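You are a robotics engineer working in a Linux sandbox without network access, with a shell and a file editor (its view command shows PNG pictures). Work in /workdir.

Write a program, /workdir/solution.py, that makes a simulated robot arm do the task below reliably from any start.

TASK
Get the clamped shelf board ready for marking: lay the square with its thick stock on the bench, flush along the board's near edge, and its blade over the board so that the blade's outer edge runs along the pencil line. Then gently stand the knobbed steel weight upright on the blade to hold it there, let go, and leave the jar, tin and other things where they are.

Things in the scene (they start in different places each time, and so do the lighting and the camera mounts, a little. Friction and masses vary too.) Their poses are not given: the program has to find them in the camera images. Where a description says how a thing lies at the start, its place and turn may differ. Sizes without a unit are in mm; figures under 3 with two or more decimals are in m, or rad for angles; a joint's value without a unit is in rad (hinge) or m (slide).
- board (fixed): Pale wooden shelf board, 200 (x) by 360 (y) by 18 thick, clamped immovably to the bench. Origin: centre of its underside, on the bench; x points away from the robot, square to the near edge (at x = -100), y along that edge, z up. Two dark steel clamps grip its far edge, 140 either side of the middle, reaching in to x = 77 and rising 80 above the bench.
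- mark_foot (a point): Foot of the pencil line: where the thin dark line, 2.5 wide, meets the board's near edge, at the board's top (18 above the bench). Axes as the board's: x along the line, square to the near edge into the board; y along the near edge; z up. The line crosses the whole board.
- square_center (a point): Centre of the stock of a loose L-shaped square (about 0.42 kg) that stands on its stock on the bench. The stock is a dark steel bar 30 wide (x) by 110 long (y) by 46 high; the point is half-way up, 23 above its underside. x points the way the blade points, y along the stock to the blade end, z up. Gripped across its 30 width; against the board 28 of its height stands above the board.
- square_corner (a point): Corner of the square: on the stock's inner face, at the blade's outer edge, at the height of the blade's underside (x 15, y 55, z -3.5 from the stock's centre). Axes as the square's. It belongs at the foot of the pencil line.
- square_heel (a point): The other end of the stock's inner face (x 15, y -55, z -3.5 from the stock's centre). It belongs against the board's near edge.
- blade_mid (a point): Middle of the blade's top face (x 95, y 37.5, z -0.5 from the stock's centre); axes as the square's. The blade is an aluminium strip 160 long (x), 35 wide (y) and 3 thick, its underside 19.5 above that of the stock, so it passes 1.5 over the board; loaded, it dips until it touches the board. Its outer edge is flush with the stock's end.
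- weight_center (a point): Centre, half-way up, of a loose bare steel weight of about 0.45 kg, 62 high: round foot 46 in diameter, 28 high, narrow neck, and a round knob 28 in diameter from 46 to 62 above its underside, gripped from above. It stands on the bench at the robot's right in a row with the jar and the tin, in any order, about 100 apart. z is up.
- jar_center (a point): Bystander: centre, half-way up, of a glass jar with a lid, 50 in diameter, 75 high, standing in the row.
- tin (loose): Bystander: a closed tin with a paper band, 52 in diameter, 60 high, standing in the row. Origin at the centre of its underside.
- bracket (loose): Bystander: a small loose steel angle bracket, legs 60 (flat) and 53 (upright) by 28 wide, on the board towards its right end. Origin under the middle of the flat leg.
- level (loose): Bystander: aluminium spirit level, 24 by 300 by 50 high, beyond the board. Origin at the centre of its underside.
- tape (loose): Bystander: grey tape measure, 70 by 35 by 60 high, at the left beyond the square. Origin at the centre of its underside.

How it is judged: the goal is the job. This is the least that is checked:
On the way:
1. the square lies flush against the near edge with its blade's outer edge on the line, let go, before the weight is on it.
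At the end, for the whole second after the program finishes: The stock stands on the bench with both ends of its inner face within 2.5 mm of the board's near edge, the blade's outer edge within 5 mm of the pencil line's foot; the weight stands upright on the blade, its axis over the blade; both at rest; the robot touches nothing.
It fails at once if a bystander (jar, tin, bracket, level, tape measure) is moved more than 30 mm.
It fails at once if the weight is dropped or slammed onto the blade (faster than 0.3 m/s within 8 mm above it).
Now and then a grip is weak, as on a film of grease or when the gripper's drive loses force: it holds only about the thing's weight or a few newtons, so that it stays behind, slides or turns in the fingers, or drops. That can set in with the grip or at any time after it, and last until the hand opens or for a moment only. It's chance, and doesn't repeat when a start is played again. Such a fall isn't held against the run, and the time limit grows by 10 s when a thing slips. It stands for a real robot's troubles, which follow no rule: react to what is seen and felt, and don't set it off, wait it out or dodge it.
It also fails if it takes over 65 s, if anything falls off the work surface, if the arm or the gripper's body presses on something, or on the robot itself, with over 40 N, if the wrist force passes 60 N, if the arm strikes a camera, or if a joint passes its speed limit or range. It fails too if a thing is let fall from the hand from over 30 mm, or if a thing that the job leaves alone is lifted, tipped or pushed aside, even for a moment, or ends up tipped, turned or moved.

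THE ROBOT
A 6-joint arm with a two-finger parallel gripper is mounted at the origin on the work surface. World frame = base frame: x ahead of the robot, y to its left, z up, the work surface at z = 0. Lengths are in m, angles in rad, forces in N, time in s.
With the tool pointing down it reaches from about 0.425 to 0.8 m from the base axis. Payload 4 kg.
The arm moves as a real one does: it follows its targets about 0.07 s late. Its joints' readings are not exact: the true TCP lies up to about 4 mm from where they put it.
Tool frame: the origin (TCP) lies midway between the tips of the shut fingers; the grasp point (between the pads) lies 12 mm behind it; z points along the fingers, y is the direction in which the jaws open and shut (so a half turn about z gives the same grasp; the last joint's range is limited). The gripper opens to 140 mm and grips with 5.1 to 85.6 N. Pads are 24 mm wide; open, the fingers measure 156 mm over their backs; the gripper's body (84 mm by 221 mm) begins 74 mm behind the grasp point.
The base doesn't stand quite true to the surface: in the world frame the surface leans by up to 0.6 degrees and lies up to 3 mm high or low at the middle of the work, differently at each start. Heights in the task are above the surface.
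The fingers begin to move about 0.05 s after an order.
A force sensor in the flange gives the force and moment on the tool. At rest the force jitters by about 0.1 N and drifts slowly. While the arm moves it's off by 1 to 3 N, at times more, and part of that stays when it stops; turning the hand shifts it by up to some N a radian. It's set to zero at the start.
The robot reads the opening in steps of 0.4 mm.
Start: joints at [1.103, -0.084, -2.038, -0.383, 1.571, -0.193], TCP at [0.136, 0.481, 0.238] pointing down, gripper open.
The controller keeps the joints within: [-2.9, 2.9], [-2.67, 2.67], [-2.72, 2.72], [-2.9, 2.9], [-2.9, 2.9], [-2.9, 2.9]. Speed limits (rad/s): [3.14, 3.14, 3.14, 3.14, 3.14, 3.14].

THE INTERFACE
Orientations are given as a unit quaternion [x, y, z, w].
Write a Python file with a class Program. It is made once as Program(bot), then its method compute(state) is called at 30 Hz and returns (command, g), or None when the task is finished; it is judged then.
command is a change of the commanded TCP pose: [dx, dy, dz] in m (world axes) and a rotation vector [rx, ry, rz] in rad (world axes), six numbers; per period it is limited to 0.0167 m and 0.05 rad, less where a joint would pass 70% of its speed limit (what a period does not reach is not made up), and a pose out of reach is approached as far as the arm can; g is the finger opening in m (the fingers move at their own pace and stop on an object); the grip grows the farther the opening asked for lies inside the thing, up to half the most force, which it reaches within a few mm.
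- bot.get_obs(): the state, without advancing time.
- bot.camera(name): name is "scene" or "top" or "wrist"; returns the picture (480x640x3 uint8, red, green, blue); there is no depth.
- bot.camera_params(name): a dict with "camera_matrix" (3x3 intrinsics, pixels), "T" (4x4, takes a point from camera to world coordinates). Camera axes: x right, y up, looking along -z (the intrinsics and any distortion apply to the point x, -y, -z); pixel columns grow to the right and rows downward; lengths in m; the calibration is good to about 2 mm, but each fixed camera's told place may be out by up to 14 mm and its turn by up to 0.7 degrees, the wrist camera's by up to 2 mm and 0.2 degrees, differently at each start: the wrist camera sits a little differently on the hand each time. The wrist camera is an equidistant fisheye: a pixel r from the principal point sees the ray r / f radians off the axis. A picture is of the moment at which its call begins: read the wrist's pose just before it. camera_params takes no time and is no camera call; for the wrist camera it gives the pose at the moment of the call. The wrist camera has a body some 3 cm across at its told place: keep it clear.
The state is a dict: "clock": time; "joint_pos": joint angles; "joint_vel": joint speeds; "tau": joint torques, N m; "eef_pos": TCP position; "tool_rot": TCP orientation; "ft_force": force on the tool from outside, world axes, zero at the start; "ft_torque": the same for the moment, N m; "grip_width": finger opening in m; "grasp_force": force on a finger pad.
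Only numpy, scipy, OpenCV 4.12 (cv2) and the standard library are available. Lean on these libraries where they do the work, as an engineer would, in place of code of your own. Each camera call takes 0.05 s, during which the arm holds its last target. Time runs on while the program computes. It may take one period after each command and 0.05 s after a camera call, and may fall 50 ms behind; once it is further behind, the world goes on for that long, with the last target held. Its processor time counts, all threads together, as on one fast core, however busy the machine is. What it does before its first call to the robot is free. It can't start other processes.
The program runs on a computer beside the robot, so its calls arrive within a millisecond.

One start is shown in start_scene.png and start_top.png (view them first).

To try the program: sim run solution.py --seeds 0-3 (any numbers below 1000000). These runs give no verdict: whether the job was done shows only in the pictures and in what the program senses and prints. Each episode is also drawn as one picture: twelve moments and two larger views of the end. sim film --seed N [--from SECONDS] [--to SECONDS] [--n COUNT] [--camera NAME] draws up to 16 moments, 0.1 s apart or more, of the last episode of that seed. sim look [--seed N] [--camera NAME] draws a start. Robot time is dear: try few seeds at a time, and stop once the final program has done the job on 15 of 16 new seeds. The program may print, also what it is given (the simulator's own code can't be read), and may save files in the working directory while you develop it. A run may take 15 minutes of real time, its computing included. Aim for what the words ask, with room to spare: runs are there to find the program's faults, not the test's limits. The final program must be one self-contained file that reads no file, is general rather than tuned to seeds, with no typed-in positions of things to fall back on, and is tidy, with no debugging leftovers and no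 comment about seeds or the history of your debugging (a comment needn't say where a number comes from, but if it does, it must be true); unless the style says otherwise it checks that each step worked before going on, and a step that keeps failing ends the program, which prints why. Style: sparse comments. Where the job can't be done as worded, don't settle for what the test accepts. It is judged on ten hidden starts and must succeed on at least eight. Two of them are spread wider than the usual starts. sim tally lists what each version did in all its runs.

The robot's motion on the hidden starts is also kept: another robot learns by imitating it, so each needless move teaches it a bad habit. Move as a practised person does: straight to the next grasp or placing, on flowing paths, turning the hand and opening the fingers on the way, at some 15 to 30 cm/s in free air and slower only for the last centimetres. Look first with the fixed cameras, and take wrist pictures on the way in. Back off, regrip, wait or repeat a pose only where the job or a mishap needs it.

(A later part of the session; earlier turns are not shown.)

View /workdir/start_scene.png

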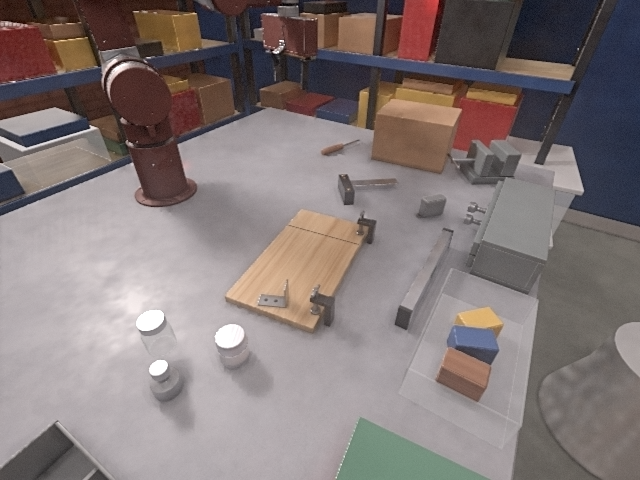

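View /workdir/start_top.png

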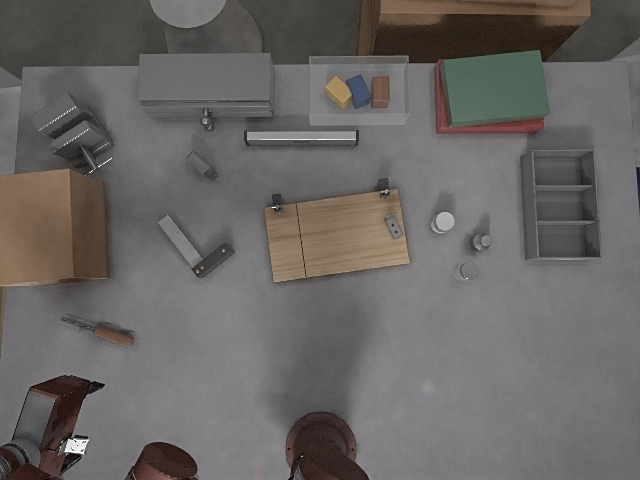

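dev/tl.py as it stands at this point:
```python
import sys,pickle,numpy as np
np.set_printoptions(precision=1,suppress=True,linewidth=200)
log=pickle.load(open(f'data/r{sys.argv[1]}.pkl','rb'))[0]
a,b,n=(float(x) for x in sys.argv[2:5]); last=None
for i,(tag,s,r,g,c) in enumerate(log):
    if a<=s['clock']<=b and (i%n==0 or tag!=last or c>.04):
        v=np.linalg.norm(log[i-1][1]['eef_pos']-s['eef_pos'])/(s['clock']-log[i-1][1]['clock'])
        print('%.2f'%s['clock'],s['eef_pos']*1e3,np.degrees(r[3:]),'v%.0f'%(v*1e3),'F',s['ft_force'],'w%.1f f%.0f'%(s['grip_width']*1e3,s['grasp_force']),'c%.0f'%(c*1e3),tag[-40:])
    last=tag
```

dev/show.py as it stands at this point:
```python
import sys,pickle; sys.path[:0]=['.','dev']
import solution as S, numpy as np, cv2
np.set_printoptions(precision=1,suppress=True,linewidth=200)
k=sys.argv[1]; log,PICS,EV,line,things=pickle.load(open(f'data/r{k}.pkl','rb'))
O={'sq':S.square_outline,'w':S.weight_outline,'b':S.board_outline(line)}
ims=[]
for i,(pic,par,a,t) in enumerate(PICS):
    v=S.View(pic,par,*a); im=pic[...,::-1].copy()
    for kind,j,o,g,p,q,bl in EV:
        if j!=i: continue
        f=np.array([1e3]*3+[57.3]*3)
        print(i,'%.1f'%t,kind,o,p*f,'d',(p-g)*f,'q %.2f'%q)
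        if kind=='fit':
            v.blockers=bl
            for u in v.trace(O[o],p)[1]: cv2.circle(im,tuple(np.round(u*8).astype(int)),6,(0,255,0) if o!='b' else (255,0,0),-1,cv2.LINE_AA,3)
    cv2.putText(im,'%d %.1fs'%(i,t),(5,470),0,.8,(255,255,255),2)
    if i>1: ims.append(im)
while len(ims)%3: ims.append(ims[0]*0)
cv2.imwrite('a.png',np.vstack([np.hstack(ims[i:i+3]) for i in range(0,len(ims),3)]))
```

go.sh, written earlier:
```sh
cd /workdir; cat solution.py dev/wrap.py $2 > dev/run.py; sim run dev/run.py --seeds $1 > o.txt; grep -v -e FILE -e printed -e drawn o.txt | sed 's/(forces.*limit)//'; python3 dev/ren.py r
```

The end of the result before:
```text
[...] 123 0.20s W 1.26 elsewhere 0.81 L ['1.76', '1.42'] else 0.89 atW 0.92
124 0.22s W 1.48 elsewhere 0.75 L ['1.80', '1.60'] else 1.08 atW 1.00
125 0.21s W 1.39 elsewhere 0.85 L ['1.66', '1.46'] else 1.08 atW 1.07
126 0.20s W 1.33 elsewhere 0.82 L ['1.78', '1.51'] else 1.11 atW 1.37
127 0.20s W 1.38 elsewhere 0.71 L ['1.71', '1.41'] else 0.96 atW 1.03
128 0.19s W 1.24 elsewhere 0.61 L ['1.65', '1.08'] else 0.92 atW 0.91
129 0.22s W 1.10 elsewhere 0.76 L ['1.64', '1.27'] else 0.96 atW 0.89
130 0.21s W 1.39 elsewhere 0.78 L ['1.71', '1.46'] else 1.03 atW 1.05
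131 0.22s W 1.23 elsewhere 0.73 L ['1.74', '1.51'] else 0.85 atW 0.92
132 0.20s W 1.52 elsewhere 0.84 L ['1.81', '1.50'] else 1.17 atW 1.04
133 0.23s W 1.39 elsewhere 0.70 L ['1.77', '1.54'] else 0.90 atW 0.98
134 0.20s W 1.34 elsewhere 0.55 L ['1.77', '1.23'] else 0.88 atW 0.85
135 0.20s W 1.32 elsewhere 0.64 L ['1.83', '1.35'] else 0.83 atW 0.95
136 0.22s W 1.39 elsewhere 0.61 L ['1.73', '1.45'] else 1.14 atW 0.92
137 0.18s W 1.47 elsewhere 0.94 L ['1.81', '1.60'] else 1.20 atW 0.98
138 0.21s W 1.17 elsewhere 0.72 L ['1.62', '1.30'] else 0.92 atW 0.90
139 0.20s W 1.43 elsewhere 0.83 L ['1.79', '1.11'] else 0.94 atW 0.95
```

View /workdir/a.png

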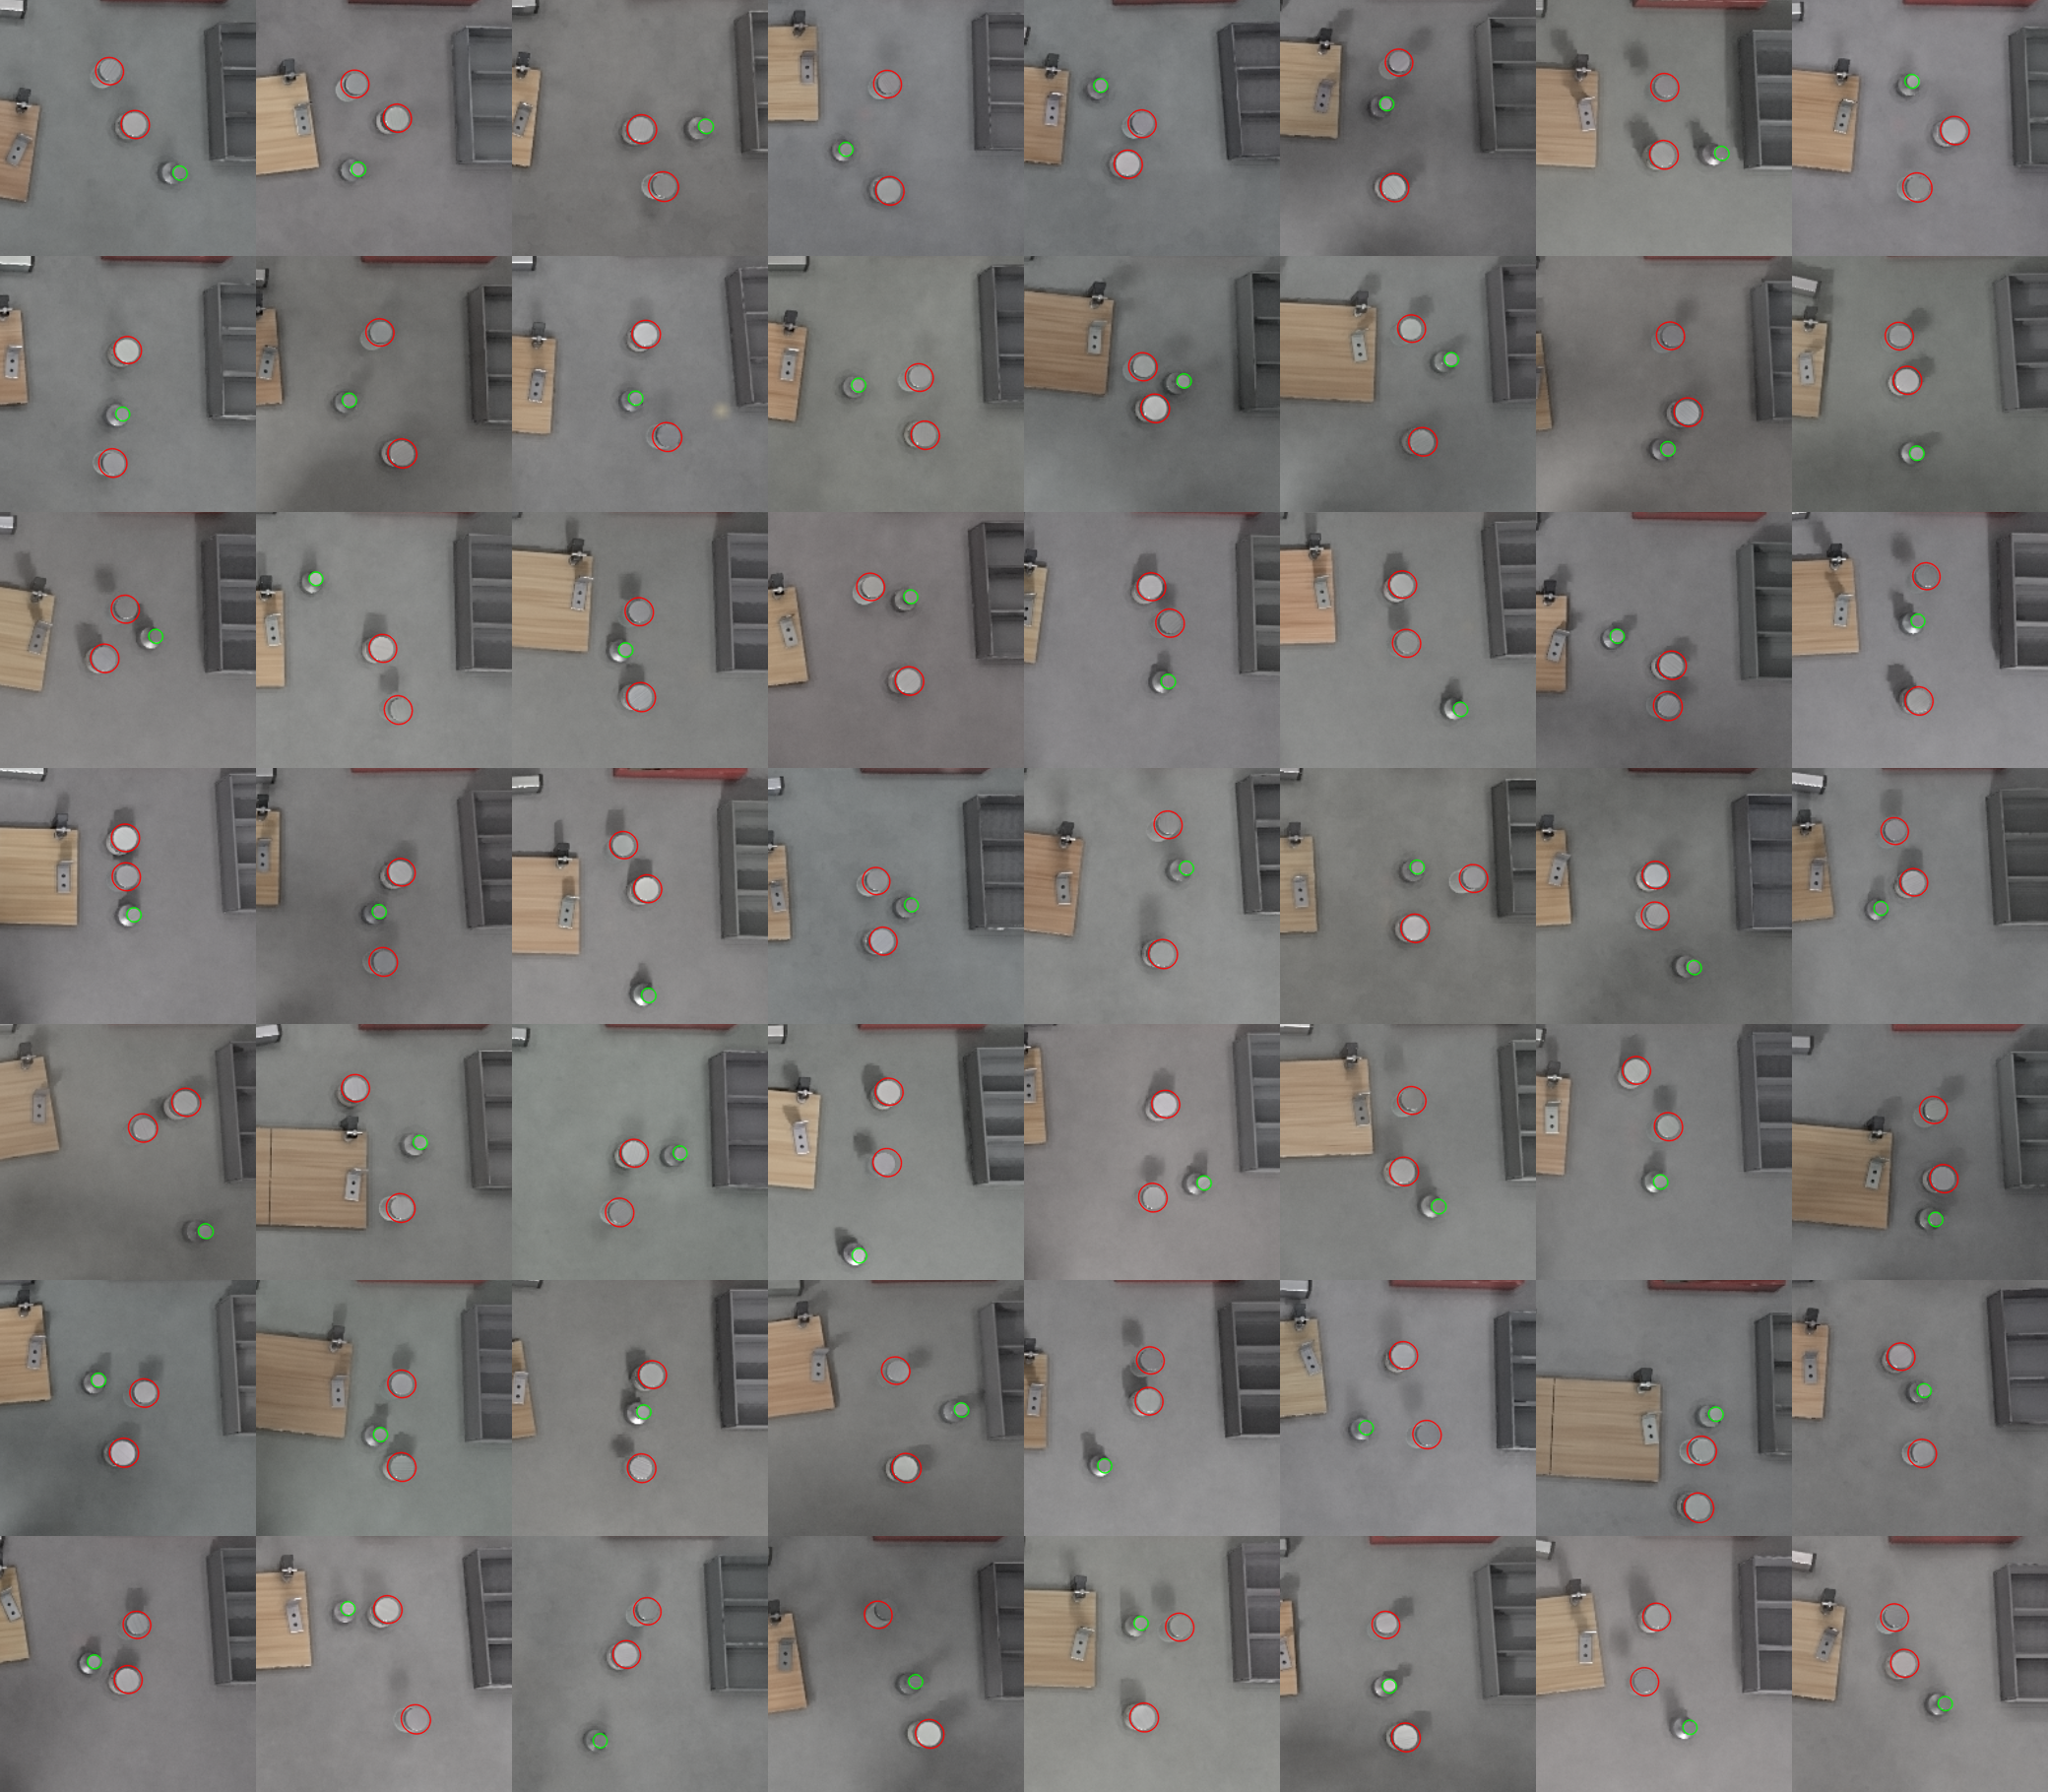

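```bash
cd /workdir && python3 dev/t9.py 2>/dev/null | awk '{print}' | grep -v "lean \[0. 0.\]"; bash dev/go.sh 127,132,117,129 2>&1 | tail -60
```

```text
7 [0.95, 0.64, 0.86] 6 th-124 side1 lean [0.45 0.  ] lift 80 delay 0.0 clr 14 14 18 rmin 0.457 wl 100 l 0.094
113 [0.94, 0.49, 0.84] 6 th-68 side1 lean [-0.45  0.  ] lift 80 delay 0.0 clr 13 13 27 rmin 0.443 wl 100 l 0.110
117 [0.92, 0.68, 0.79] 6 th-145 side1 lean [0.15 0.  ] lift 80 delay 0.0 clr 11 11 18 rmin 0.397 wl 100 l 0.019
127 [0.9, 0.79, 0.75] 6 th-66 side1 lean [-0.3   0.14] lift 80 delay 0.0 clr 8 8 17 rmin 0.510 wl 64 l 0.056
132 [0.92, 0.82, 0.82] 6 th-103 side1 lean [0.45 0.14] lift 55 delay 0.0 clr 1 1 21 rmin 0.512 wl 47 l 0.060
seed 127: ran (17.06 s, 0.26 s of it while the program computed)
  peaks : {'wrist_N': 10.57, 'joint_speed': 0.45}
      carry lift 81 turn 73 delay 0.0 hand [ 23.6858 -17.19     8.022 ]
      touch corner [-5.1 -0.   4.7] in hand [-11.6  -0.1 -23.5 -91.4  -0.4 -17.3]
      seated? gaps 0.9 0.7 line 0.1 z 0.0 
      route lift 48 bends 0.16 0.04
      seated? gaps -0.1 -1.1 line 0.7 z 0.0 weight [ 2.  -0.7  0.1]
      seated? gaps -0.1 -1.1 line 0.7 z 0.0 weight [ 2.  -0.7  0.1]
    Done: the square is on the line with the weight on its blade.
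seed 132: ran (25.24 s, 0.26 s of it while the program computed)
  peaks : {'wrist_N': 16.01, 'joint_speed': 0.56}
      carry lift 56 turn 111 delay 0.0 hand [-14.1617  25.785    8.022 ]
      touch corner [-5.2 -2.  16.2] in hand [  8.4   1.3 -29.8 -91.9   0.9  25.7]
    7.7 s: the square is not where it was put.
      carry lift 15 turn -5 delay 0.0 hand [101.3609   0.       0.    ]
    10.4 s: the grip has gone weak.
      carry lift 14 turn -5 delay 0.0 hand [101.1824   0.       0.    ]
      touch corner [-4.8 -0.   0.8] in hand [ -3.1  -2.6 -26.2 -89.6  -0.    0. ]
      seated? gaps 0.8 1.6 line 1.2 z 0.0 
      route lift 48 bends 0.00 0.00
      seated? gaps -0.0 -0.3 line -0.1 z 0.0 weight [ 4.3 -0.4 -0.2]
      seated? gaps -0.0 -0.3 line -0.1 z 0.0 weight [ 4.3 -0.4 -0.2]
    Done: the square is on the line with the weight on its blade.
      WEAK [(10.29, 32.1), (10.32, 12.0), (10.36, 8.9), (10.39, 8.3), (10.43, 8.2), (10.46, 8.1), (10.49, 8.1), (10.53, 8.1), (10.56, 8.1)] 9
seed 117: ran (17.85 s, 0.35 s of it while the program computed)
  peaks : {'wrist_N': 15.23, 'joint_speed': 0.58}
      carry lift 81 turn 142 delay 0.0 hand [-55.3368   8.595    0.    ]
      touch corner [-4.9 -0.8 -3. ] in hand [ -0.   -1.8 -33.1 -90.2   0.    8.6]
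      seated? gaps 0.9 1.2 line 1.6 z 0.0 
      route lift 100 bends 0.00 0.00
      seated? gaps -0.3 -1.0 line 0.8 z 0.0 weight [ 3.9 -3.6 -1.9]
      seated? gaps -0.3 -1.0 line 0.8 z 0.0 weight [ 3.9 -3.6 -1.9]
    Done: the square is on the line with the weight on its blade.
      WEAK [(13.47, 31.0)] 1
seed 129: ran (16.46 s, 0.26 s of it while the program computed)
  peaks : {'wrist_N': 16.39, 'joint_speed': 0.35}
      carry lift 55 turn -165 delay 0.0 hand [81.9425  0.      0.    ]
      touch corner [-5.1  0.1  3.3] in hand [  3.3  -1.1 -24.5  89.8   0.   -0. ]
      seated? gaps 1.6 0.2 line -2.5 z 0.0 
      route lift 48 bends 0.04 0.00
      seated? gaps 0.6 -0.3 line -2.9 z 0.0 weight [ 0.6 -1.3  1. ]
      seated? gaps 0.6 -0.3 line -2.9 z 0.0 weight [ 0.6 -1.3  1. ]
    Done: the square is on the line with the weight on its blade.
4 run
```

```bash
cd /workdir && sim film --seed 132 --from 1.5 --to 8 --n 16; python3 dev/tl.py 132 1.5 8 0.2; python3 dev/show.py 132; cat dev/wrap.py
```

```text
picture: /workdir/pics/part_0_132.png
1.93 [447.2 462.1 109.2] [-13.1  25.7   8. ] v104 F [ 1.2 -1.8 -1.1] w54.0 f0 c22 seat_square/take_square/grip/until
2.34 [442.9 473.4  76.7] [-14.2  25.8   8. ] v150 F [-2.5 -0.5 -0.4] w54.0 f0 c0 seat_square/take_square/grip/feel
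2.98 [442.2 475.   26.9] [-14.2  25.8   8. ] v7 F [-0.2 -0.7  0.5] w54.0 f0 c0 seat_square/take_square/grip
3.17 [442.6 475.3  27.4] [-14.2  25.8   8. ] v14 F [ 0.4 -2.8  0.6] w31.0 f41 c2 seat_square/until
5.14 [490.8 127.   84. ] [91.6 25.7  0.4] v267 F [ 0.6 -0.5 -5.5] w31.0 f40 c57 seat_square/until
5.72 [507.1  39.6  64.5] [98.3 25.7  0. ] v87 F [ 0.2 -1.3 -4.1] w31.0 f40 c46 seat_square/feel
6.11 [506.8  41.3  44.4] [98.3 25.7  0. ] v37 F [-3.9 -1.   5. ] w31.0 f40 c1 seat_square/slide_home/slide_home/feel
7.14 [519.1  48.5  45.7] [98.3 25.7  0. ] v3 F [-2.7 -0.3  3.8] w31.0 f40 c0 seat_square/release
7.31 [518.6  48.9  44.9] [98.3 25.7  0. ] v4 F [-0.4 -0.7 -0.6] w47.4 f0 c0 seat_square/until
7.74 [517.6  48.6  82.3] [98.3 25.7  0. ] v203 F [-0.2 -0.  -0.6] w54.0 f0 c29 let_go_and_rise/release
7.83 [520.5  49.3  97.8] [98.3 25.7  0. ] v189 F [ 0.5 -0.8  5. ] w54.0 f0 c0 let_go_and_rise/until
0 0.0 fit b [633.5  38.    5.5   6.7   0.    0. ] d [-1.3 -0.9  5.5 -0.   0.   0. ] q 0.92
0 0.0 fit sq [ 449.   466.6    0.  -103.3    0.     0. ] d [ 0.4 -0.   0.   0.4  0.   0. ] q 0.82
1 0.0 fit b [617.8  49.2  -3.    6.6   0.    0. ] d [-15.7  11.1  -8.5  -0.1   0.    0. ] q 0.82
2 1.9 fit sq [ 439.1  475.4   -2.5 -104.2    0.     0. ] d [-1.5  0.7 -1.2 -0.5  0.   0. ] q 0.76
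3 5.1 fit sq [489.9 122.4  53.9  -5.1   0.6   0.5] d [-0.3 -1.7 -0.4 -1.2  0.   0. ] q 0.30
3 5.1 fit sq [494.4 124.8  55.4  -4.6  -0.4   3.5] d [ 4.2  0.7  1.1 -0.7 -1.   3. ] q 0.41
3 5.1 fit b [626.6  44.   -2.    7.1   0.    0. ] d [ 3.1 -2.9  0.5  0.4  0.   0. ] q 0.86
4 5.7 fit sq [506.7  34.3  34.    6.1  -0.3   0.4] d [-1.  -0.5 -0.5 -0.9  0.   0. ] q 0.37
4 5.7 fit sq [508.2  34.6  33.6   6.6  -1.    1. ] d [ 0.5 -0.2 -0.9 -0.3 -0.7  0.6] q 0.35
4 5.7 fit b [626.2  46.4  -2.5   6.3   0.    0. ] d [-0.4  2.4 -0.5 -0.8  0.   0. ] q 0.89
5 7.7 fit b [626.5  46.4  -0.7   6.5   0.    0. ] d [0.3 0.  1.8 0.2 0.  0. ] q 0.69
5 7.7 fit sq [522.2  39.8  -0.7   8.7   0.    0. ] d [ 3.5 -3.1  0.   2.4  0.   0. ] q 0.11
6 8.1 fit sq [524.7  44.7  14.9  10.3   0.    0. ] d [-0.  -1.2 -1.4 -0.8  0.   0. ] q 0.74
7 8.8 fit sq [528.3  47.2  15.2  11.4   0.    0. ] d [ 0.3  0.4 -1.1  0.6  0.   0. ] q 0.83
8 11.6 fit sq [528.8  47.3  17.7  11.2   0.    0. ] d [ 0.6 -0.5 -2.4  0.1  0.   0. ] q 0.86
9 12.3 fit sq [528.7  47.2  16.3  11.2   0.    0. ] d [-0.1  0.2 -0.6 -0.4  0.   0. ] q 0.80
10 14.2 fit sq [526.2  45.4  28.5  10.6  -0.1  -0. ] d [ 2.4 -0.1 -2.1 -0.1  0.   0. ] q 0.79
10 14.2 fit b [625.1  47.5  -1.6   6.2   0.    0. ] d [-1.4  1.  -0.9 -0.3  0.   0. ] q 1.00
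11 14.7 fit sq [505.   39.5  21.1   6.7  -0.1  -0. ] d [0.2 0.5 2.6 0.5 0.  0. ] q 0.73
11 14.7 fit b [625.7  47.5  -1.8   6.1   0.    0. ] d [ 0.6  0.1 -0.3 -0.1  0.   0. ] q 0.88
12 16.9 fit b [626.8  46.9  -0.8   6.5   0.    0. ] d [ 1.1 -0.6  1.   0.4  0.   0. ] q 1.00
12 16.9 fit sq [510.6  39.5  -0.8   6.1   0.    0. ] d [ 0.1 -0.1  0.  -0.1  0.   0. ] q 0.75
13 18.4 scan w [ 531.9 -268.4   -0.8    0.     0.     0. ] d [0. 0. 0. 0. 0. 0.] q 0.62
13 18.4 fit w [ 532.5 -267.8   -0.8    0.     0.     0. ] d [0.5 0.5 0.  0.  0.  0. ] q 0.60
14 23.8 scan w [605.4  88.3  21.7   0.    0.    0. ] d [3.  1.5 0.  0.  0.  0. ] q 0.66
14 23.8 fit w [604.9  87.9  21.7   0.    0.    0. ] d [-0.5 -0.4  0.   0.   0.   0. ] q 0.69
14 23.8 fit b [624.9  48.   -0.7   6.2   0.    0. ] d [-1.9  1.1  0.2 -0.3  0.   0. ] q 0.96
14 23.8 fit sq [510.2  40.   -0.7   6.3   0.    0. ] d [-0.4  0.6  0.   0.2  0.   0. ] q 0.83

import pickle, time
_P=Program; _V=View; _fit=fit; _scan=scan; EV=[]; PICS=[]; CUR=[None]
np.set_printoptions(precision=4,suppress=True,linewidth=200)
class View(_V):
    def __init__(s,picture,params,*a):
        super().__init__(picture,params,*a); s.k=len(PICS); PICS.append((picture,params,a,CUR[0].state['clock']))
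def oname(o): return 'sq' if o is square_outline else 'w' if o is weight_outline else 'b'
def fit(view,o,g,sp,r):
    p,q=_fit(view,o,g,sp,r); EV.append(('fit',view.k,oname(o),g,p,q,list(view.blockers))); return p,q
def scan(view,o,g,r,s):
    p,q=_scan(view,o,g,r,s)
    if view.k>1 and r>.01: EV.append(('scan',view.k,oname(o),g,p,q,list(view.blockers)))
    return p,q
class Program(_P):
    def __init__(s,bot):
        super().__init__(bot); s.log=[]; CUR[0]=s
    def square_is_seated(s,slack=0.0):
        c,h=to_local(s.board,to_world(s.square,[[.015,.055,0],[.015,-.055,0]]))
        print('  seated? gaps %.1f %.1f line %.1f z %.1f'%((-.1-c[0])*1e3,(-.1-h[0])*1e3,(c[1]-s.line)*1e3,c[2]*1e3), '' if s.weight is None else 'weight %s'%((to_local(s.square,s.weight[:3])-BLADE_MIDDLE)*1e3).round(1))
        return super().square_is_seated(slack)
    def plan_weight_carry(s,b,g):
        m=super().plan_weight_carry(b,g); print('  route lift %.0f bends %.2f %.2f'%(m[0].delta[2]*1e3,*np.linalg.norm(m[1].bends,axis=1))); return m
    def plan_square_carry(s,b,g):
        m=super().plan_square_carry(b,g); print('  carry lift %.0f turn %.0f delay %.1f'%(m[0].delta[2]*1e3,m[2].delta[3]*57.3,m[2].start-m[1].start), 'hand',s.path.goal[3:]*57.3); return m
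    def slide_home(s,ih):
        c=to_local(s.board,to_world(compose(hand_pose(s.state),ih),INNER_FACE[0]))-[-.1,s.line,0]; print('  touch corner',(c*1e3).round(1),'in hand',(ih*[1e3,1e3,1e3,57.3,57.3,57.3]).round(1)); return (yield from super().slide_home(ih))
    def inject(s,out): return out
    def compute(s,st):
        t=time.process_time()
        try: out=super().compute(st)
        except Exception:
            import traceback; print(traceback.format_exc()); out=None
        g=s.steps; names=[]
        while g is not None and getattr(g,'gi_frame',None): names.append(g.gi_code.co_name); g=g.gi_yieldfrom
        s.log.append(('/'.join(names[2:-1]),st,s.path.at(s.path.t),s.opening,time.process_time()-t))
        if s.held_width and st['grasp_force']<35: s.weak=getattr(s,'weak',[])+[(round(st['clock'],2),round(st['grasp_force'],1))]
        if out is None:
            if hasattr(s,'weak'): print('  WEAK',s.weak[:12],len(s.weak))
            k=int(PICS[0][0].astype(int).sum())
            pickle.dump((s.log,PICS,EV,getattr(s,'line',0),getattr(s,'things',0)),open('/workdir/data/t%d.pkl'%k,'wb')); print('FILE',k)
            return None
        return s.inject(out)
```

View /workdir/pics/part_0_132.png

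View /workdir/a.png

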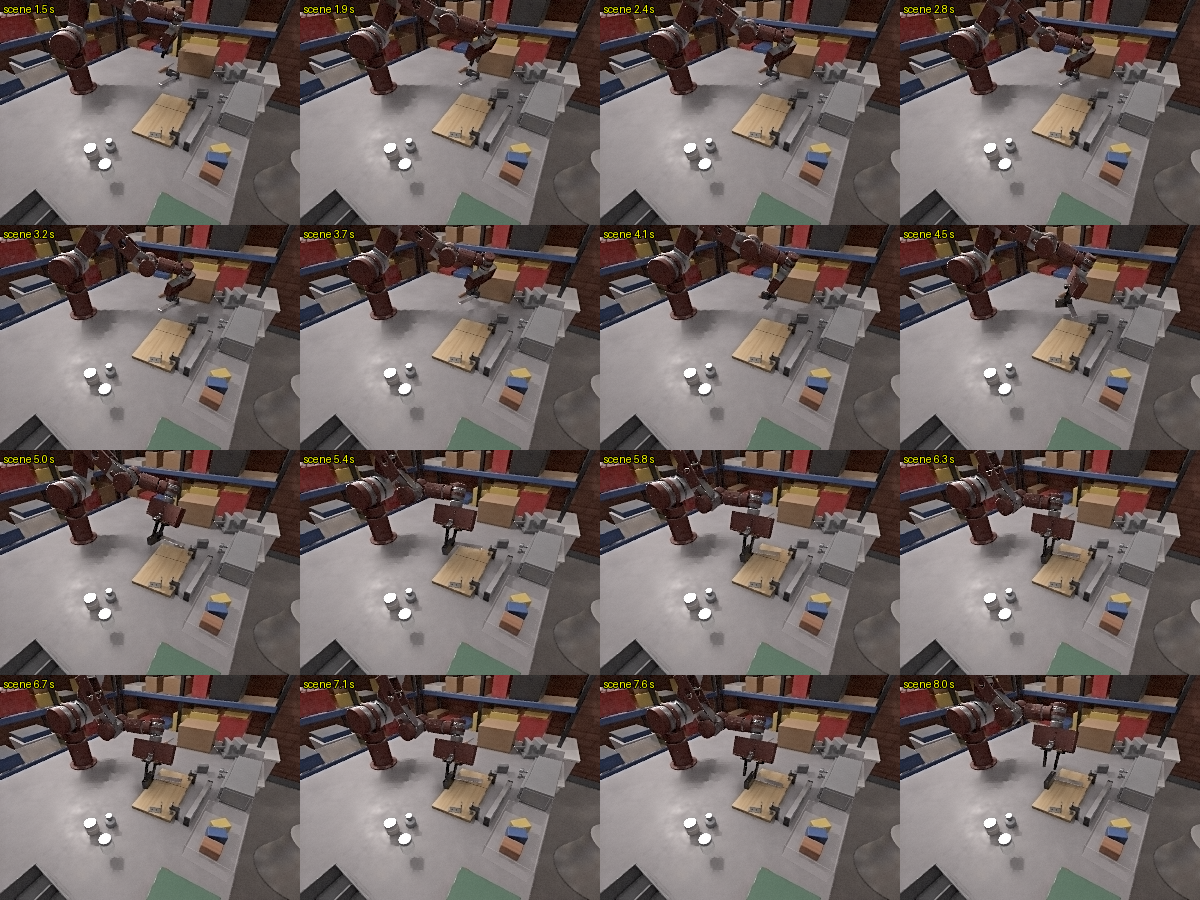

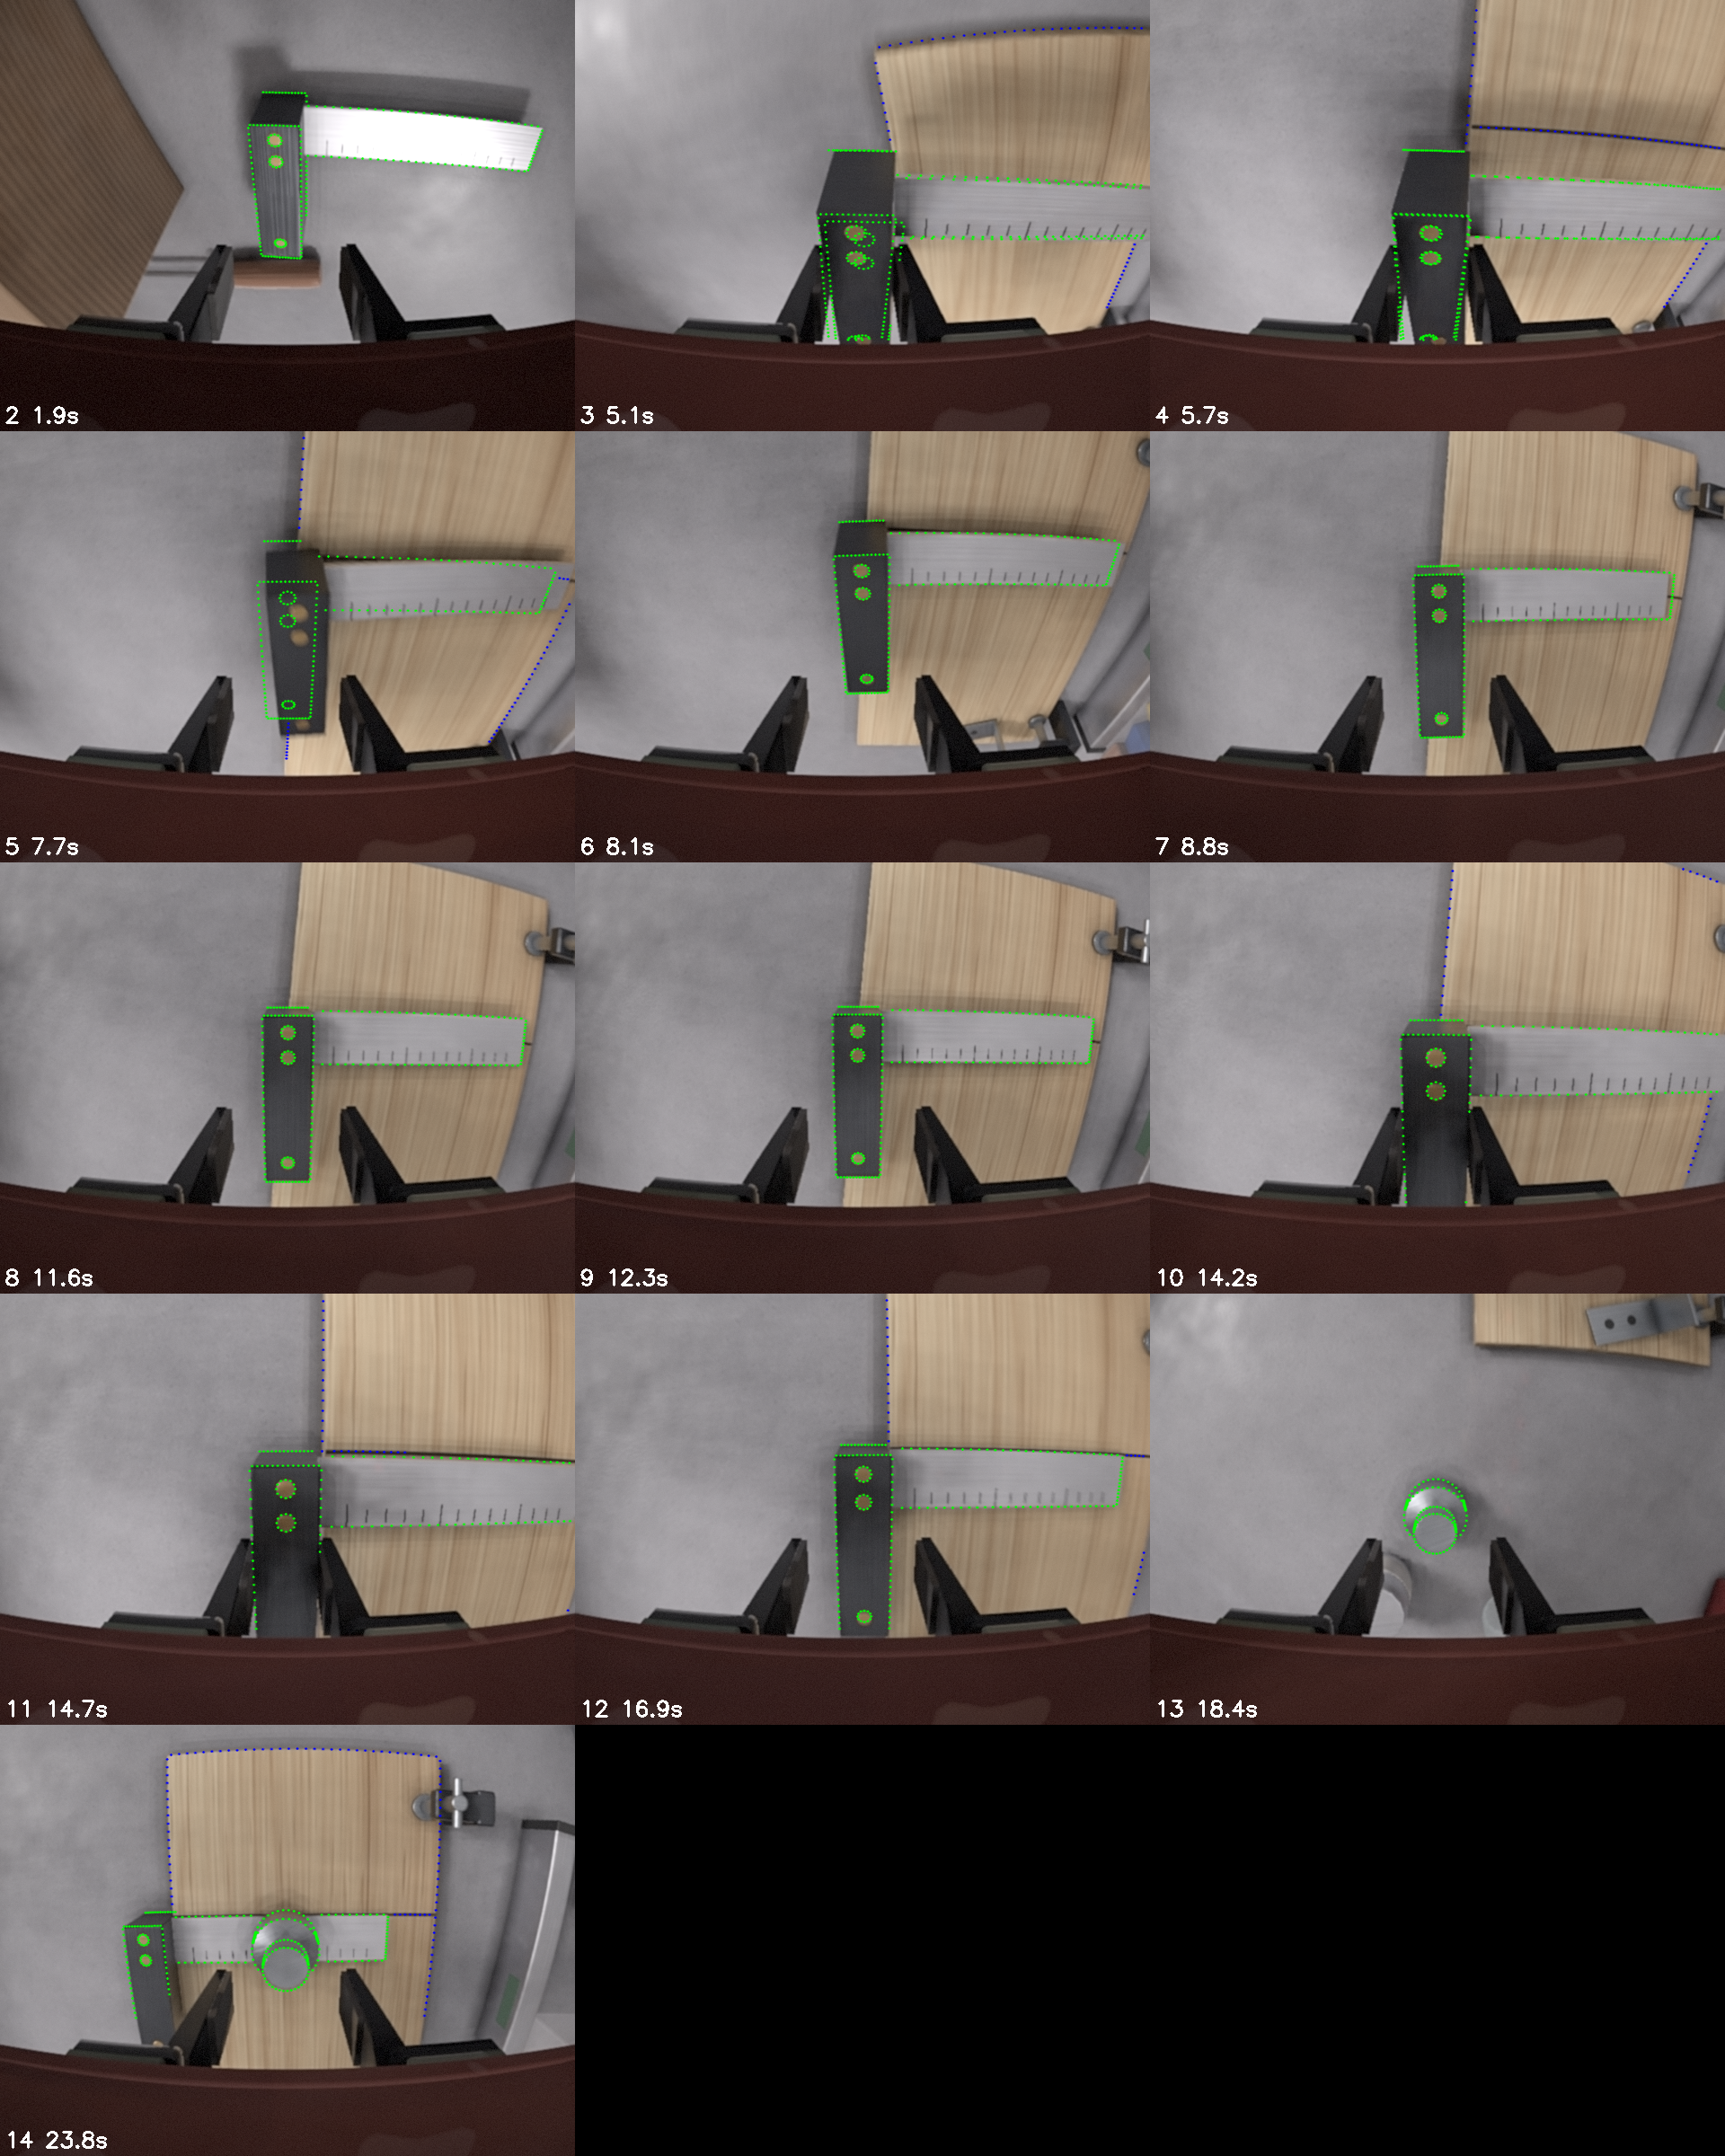

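```bash
cd /workdir && python3 dev/show.py 129; cat dev/t8.py
```

View /workdir/a.png

```text
0 0.0 fit b [614.7  12.2  13.4   7.3   0.    0. ] d [-1.5 -1.4 13.4  0.5  0.   0. ] q 0.92
0 0.0 fit sq [530.9 384.3   0.  172.8   0.    0. ] d [-0.4 -0.1  0.  -0.4  0.   0. ] q 0.79
1 0.0 fit b [617.2   3.7  -2.    7.    0.    0. ] d [  2.5  -8.6 -15.5  -0.3   0.    0. ] q 0.86
2 2.2 fit sq [541.8 383.9  -0.9 171.9   0.    0. ] d [ 0.6  0.2 -0.4  0.1  0.   0. ] q 0.76
3 6.0 fit sq [509.1  77.   56.6  31.7  -0.1  -0.1] d [-1.  -0.6  0.1 -0.2  0.   0. ] q 0.66
3 6.0 fit b [619.9  11.6  -2.3   6.4   0.    0. ] d [-5.7 -0.2 -1.5 -0.8  0.   0. ] q 0.92
4 6.6 fit sq [498.7  24.6  38.9   6.5  -0.3  -0.1] d [ 0.1 -0.4  1.8  0.1  0.   0. ] q 0.75
4 6.6 fit b [621.7  11.8  -3.1   6.    0.    0. ] d [ 1.8  0.2 -0.8 -0.4  0.   0. ] q 0.76
5 8.6 fit b [621.2  13.2  -2.6   6.3   0.    0. ] d [-0.5  1.4  0.5  0.2  0.   0. ] q 0.95
5 8.6 fit sq [503.2  25.7  -2.6   7.    0.    0. ] d [-0.1  0.5  0.   0.9  0.   0. ] q 0.72
6 10.0 scan w [ 509.1 -246.7   -2.6    0.     0.     0. ] d [1.5 0.  0.  0.  0.  0. ] q 0.52
6 10.0 fit w [ 509.7 -246.7   -2.6    0.     0.     0. ] d [ 0.6 -0.   0.   0.   0.   0. ] q 0.51
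7 15.0 scan w [594.1  72.8  19.9   0.    0.    0. ] d [ 0.  -1.5  0.   0.   0.   0. ] q 0.47
7 15.0 fit w [593.9  73.5  19.9   0.    0.    0. ] d [-0.2  0.7  0.   0.   0.   0. ] q 0.52
7 15.0 fit b [620.3  14.   -3.6   6.2   0.    0. ] d [-0.9  0.9 -1.  -0.1  0.   0. ] q 0.93
7 15.0 fit sq [503.1  26.4  -3.6   6.6   0.    0. ] d [-0.1  0.8  0.  -0.4  0.   0. ] q 0.78
import sys,pickle,glob; sys.path[:0]=['.','dev']
from solution import *
np.set_printoptions(precision=1,suppress=True,linewidth=200)
f=np.array([1e3]*3+[57.3]*3); A=[];B=[]
for fn in sorted(glob.glob('data/r*.pkl')):
    log,PICS,EV,line,things=pickle.load(open(fn,'rb')); seen=set(); o1=[]
    for kind,j,o,g,p,q,bl in EV:
        if kind!='fit' or o!='sq' or j<2 or j in seen or not PICS[j][2]: continue
        seen.add(j)
        st=min(log,key=lambda l:abs(l[1]['clock']-PICS[j][3]))[1]; w=st['grip_width']
        v=View(*PICS[j][:2],True,[(bl[0][0],hand_blockers(w) if 'hand_blockers' in globals() else bl[0][1])]+bl[1:])
        if abs(w-.03)<.002:
            a,qa=fit(v,square_outline,g,[0.003, 0.003, 0.005, 0.01, 0, 0], [0.005, 0.003, 0.0015])
            b,qb=fit(v,square_outline,g,[0.01, 0.01, 0.01, 0.01, 0.01, 0.2],[0.012, 0.008, 0.004, 0.002])
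            A.append([qa,qb,(b-g)[5]*57.3,relative(bl[0][0],a)[2]*1e3]); o1.append('H%d q%.2f/%.2f r%.1f z%.1f'%(j,*A[-1]))
        elif PICS[j][3]<3.2 or len(bl)==1:
            a=find_square(v,Plan.around(p,.085,p[2]+.046,.001),[.01,.01,.004,.1,0,0]); b=find_square(v,Plan.around(p,.085,p[2]+.046,.001),[.01,.01,.01,.1,.1,.1])
            if a is None or b is None: o1.append('F%d none'%j); continue
            B.append([a[2]*1e3,b[2]*1e3,*b[4:]*57.3]); o1.append('F%d z%.1f/%.1f t%.1f,%.1f'%(j,*B[-1]))
    if len(sys.argv)>1: print(fn[5:-4],' | '.join(o1[:7]))
A=np.array(A);B=np.array(B); print('q',np.percentile(A[:,0],[0,10,50])*100,'roll',np.percentile(abs(A[:,2]),[50,90,100]),'tilt',np.percentile(abs(B[:,2:]),[50,90],axis=0))
```

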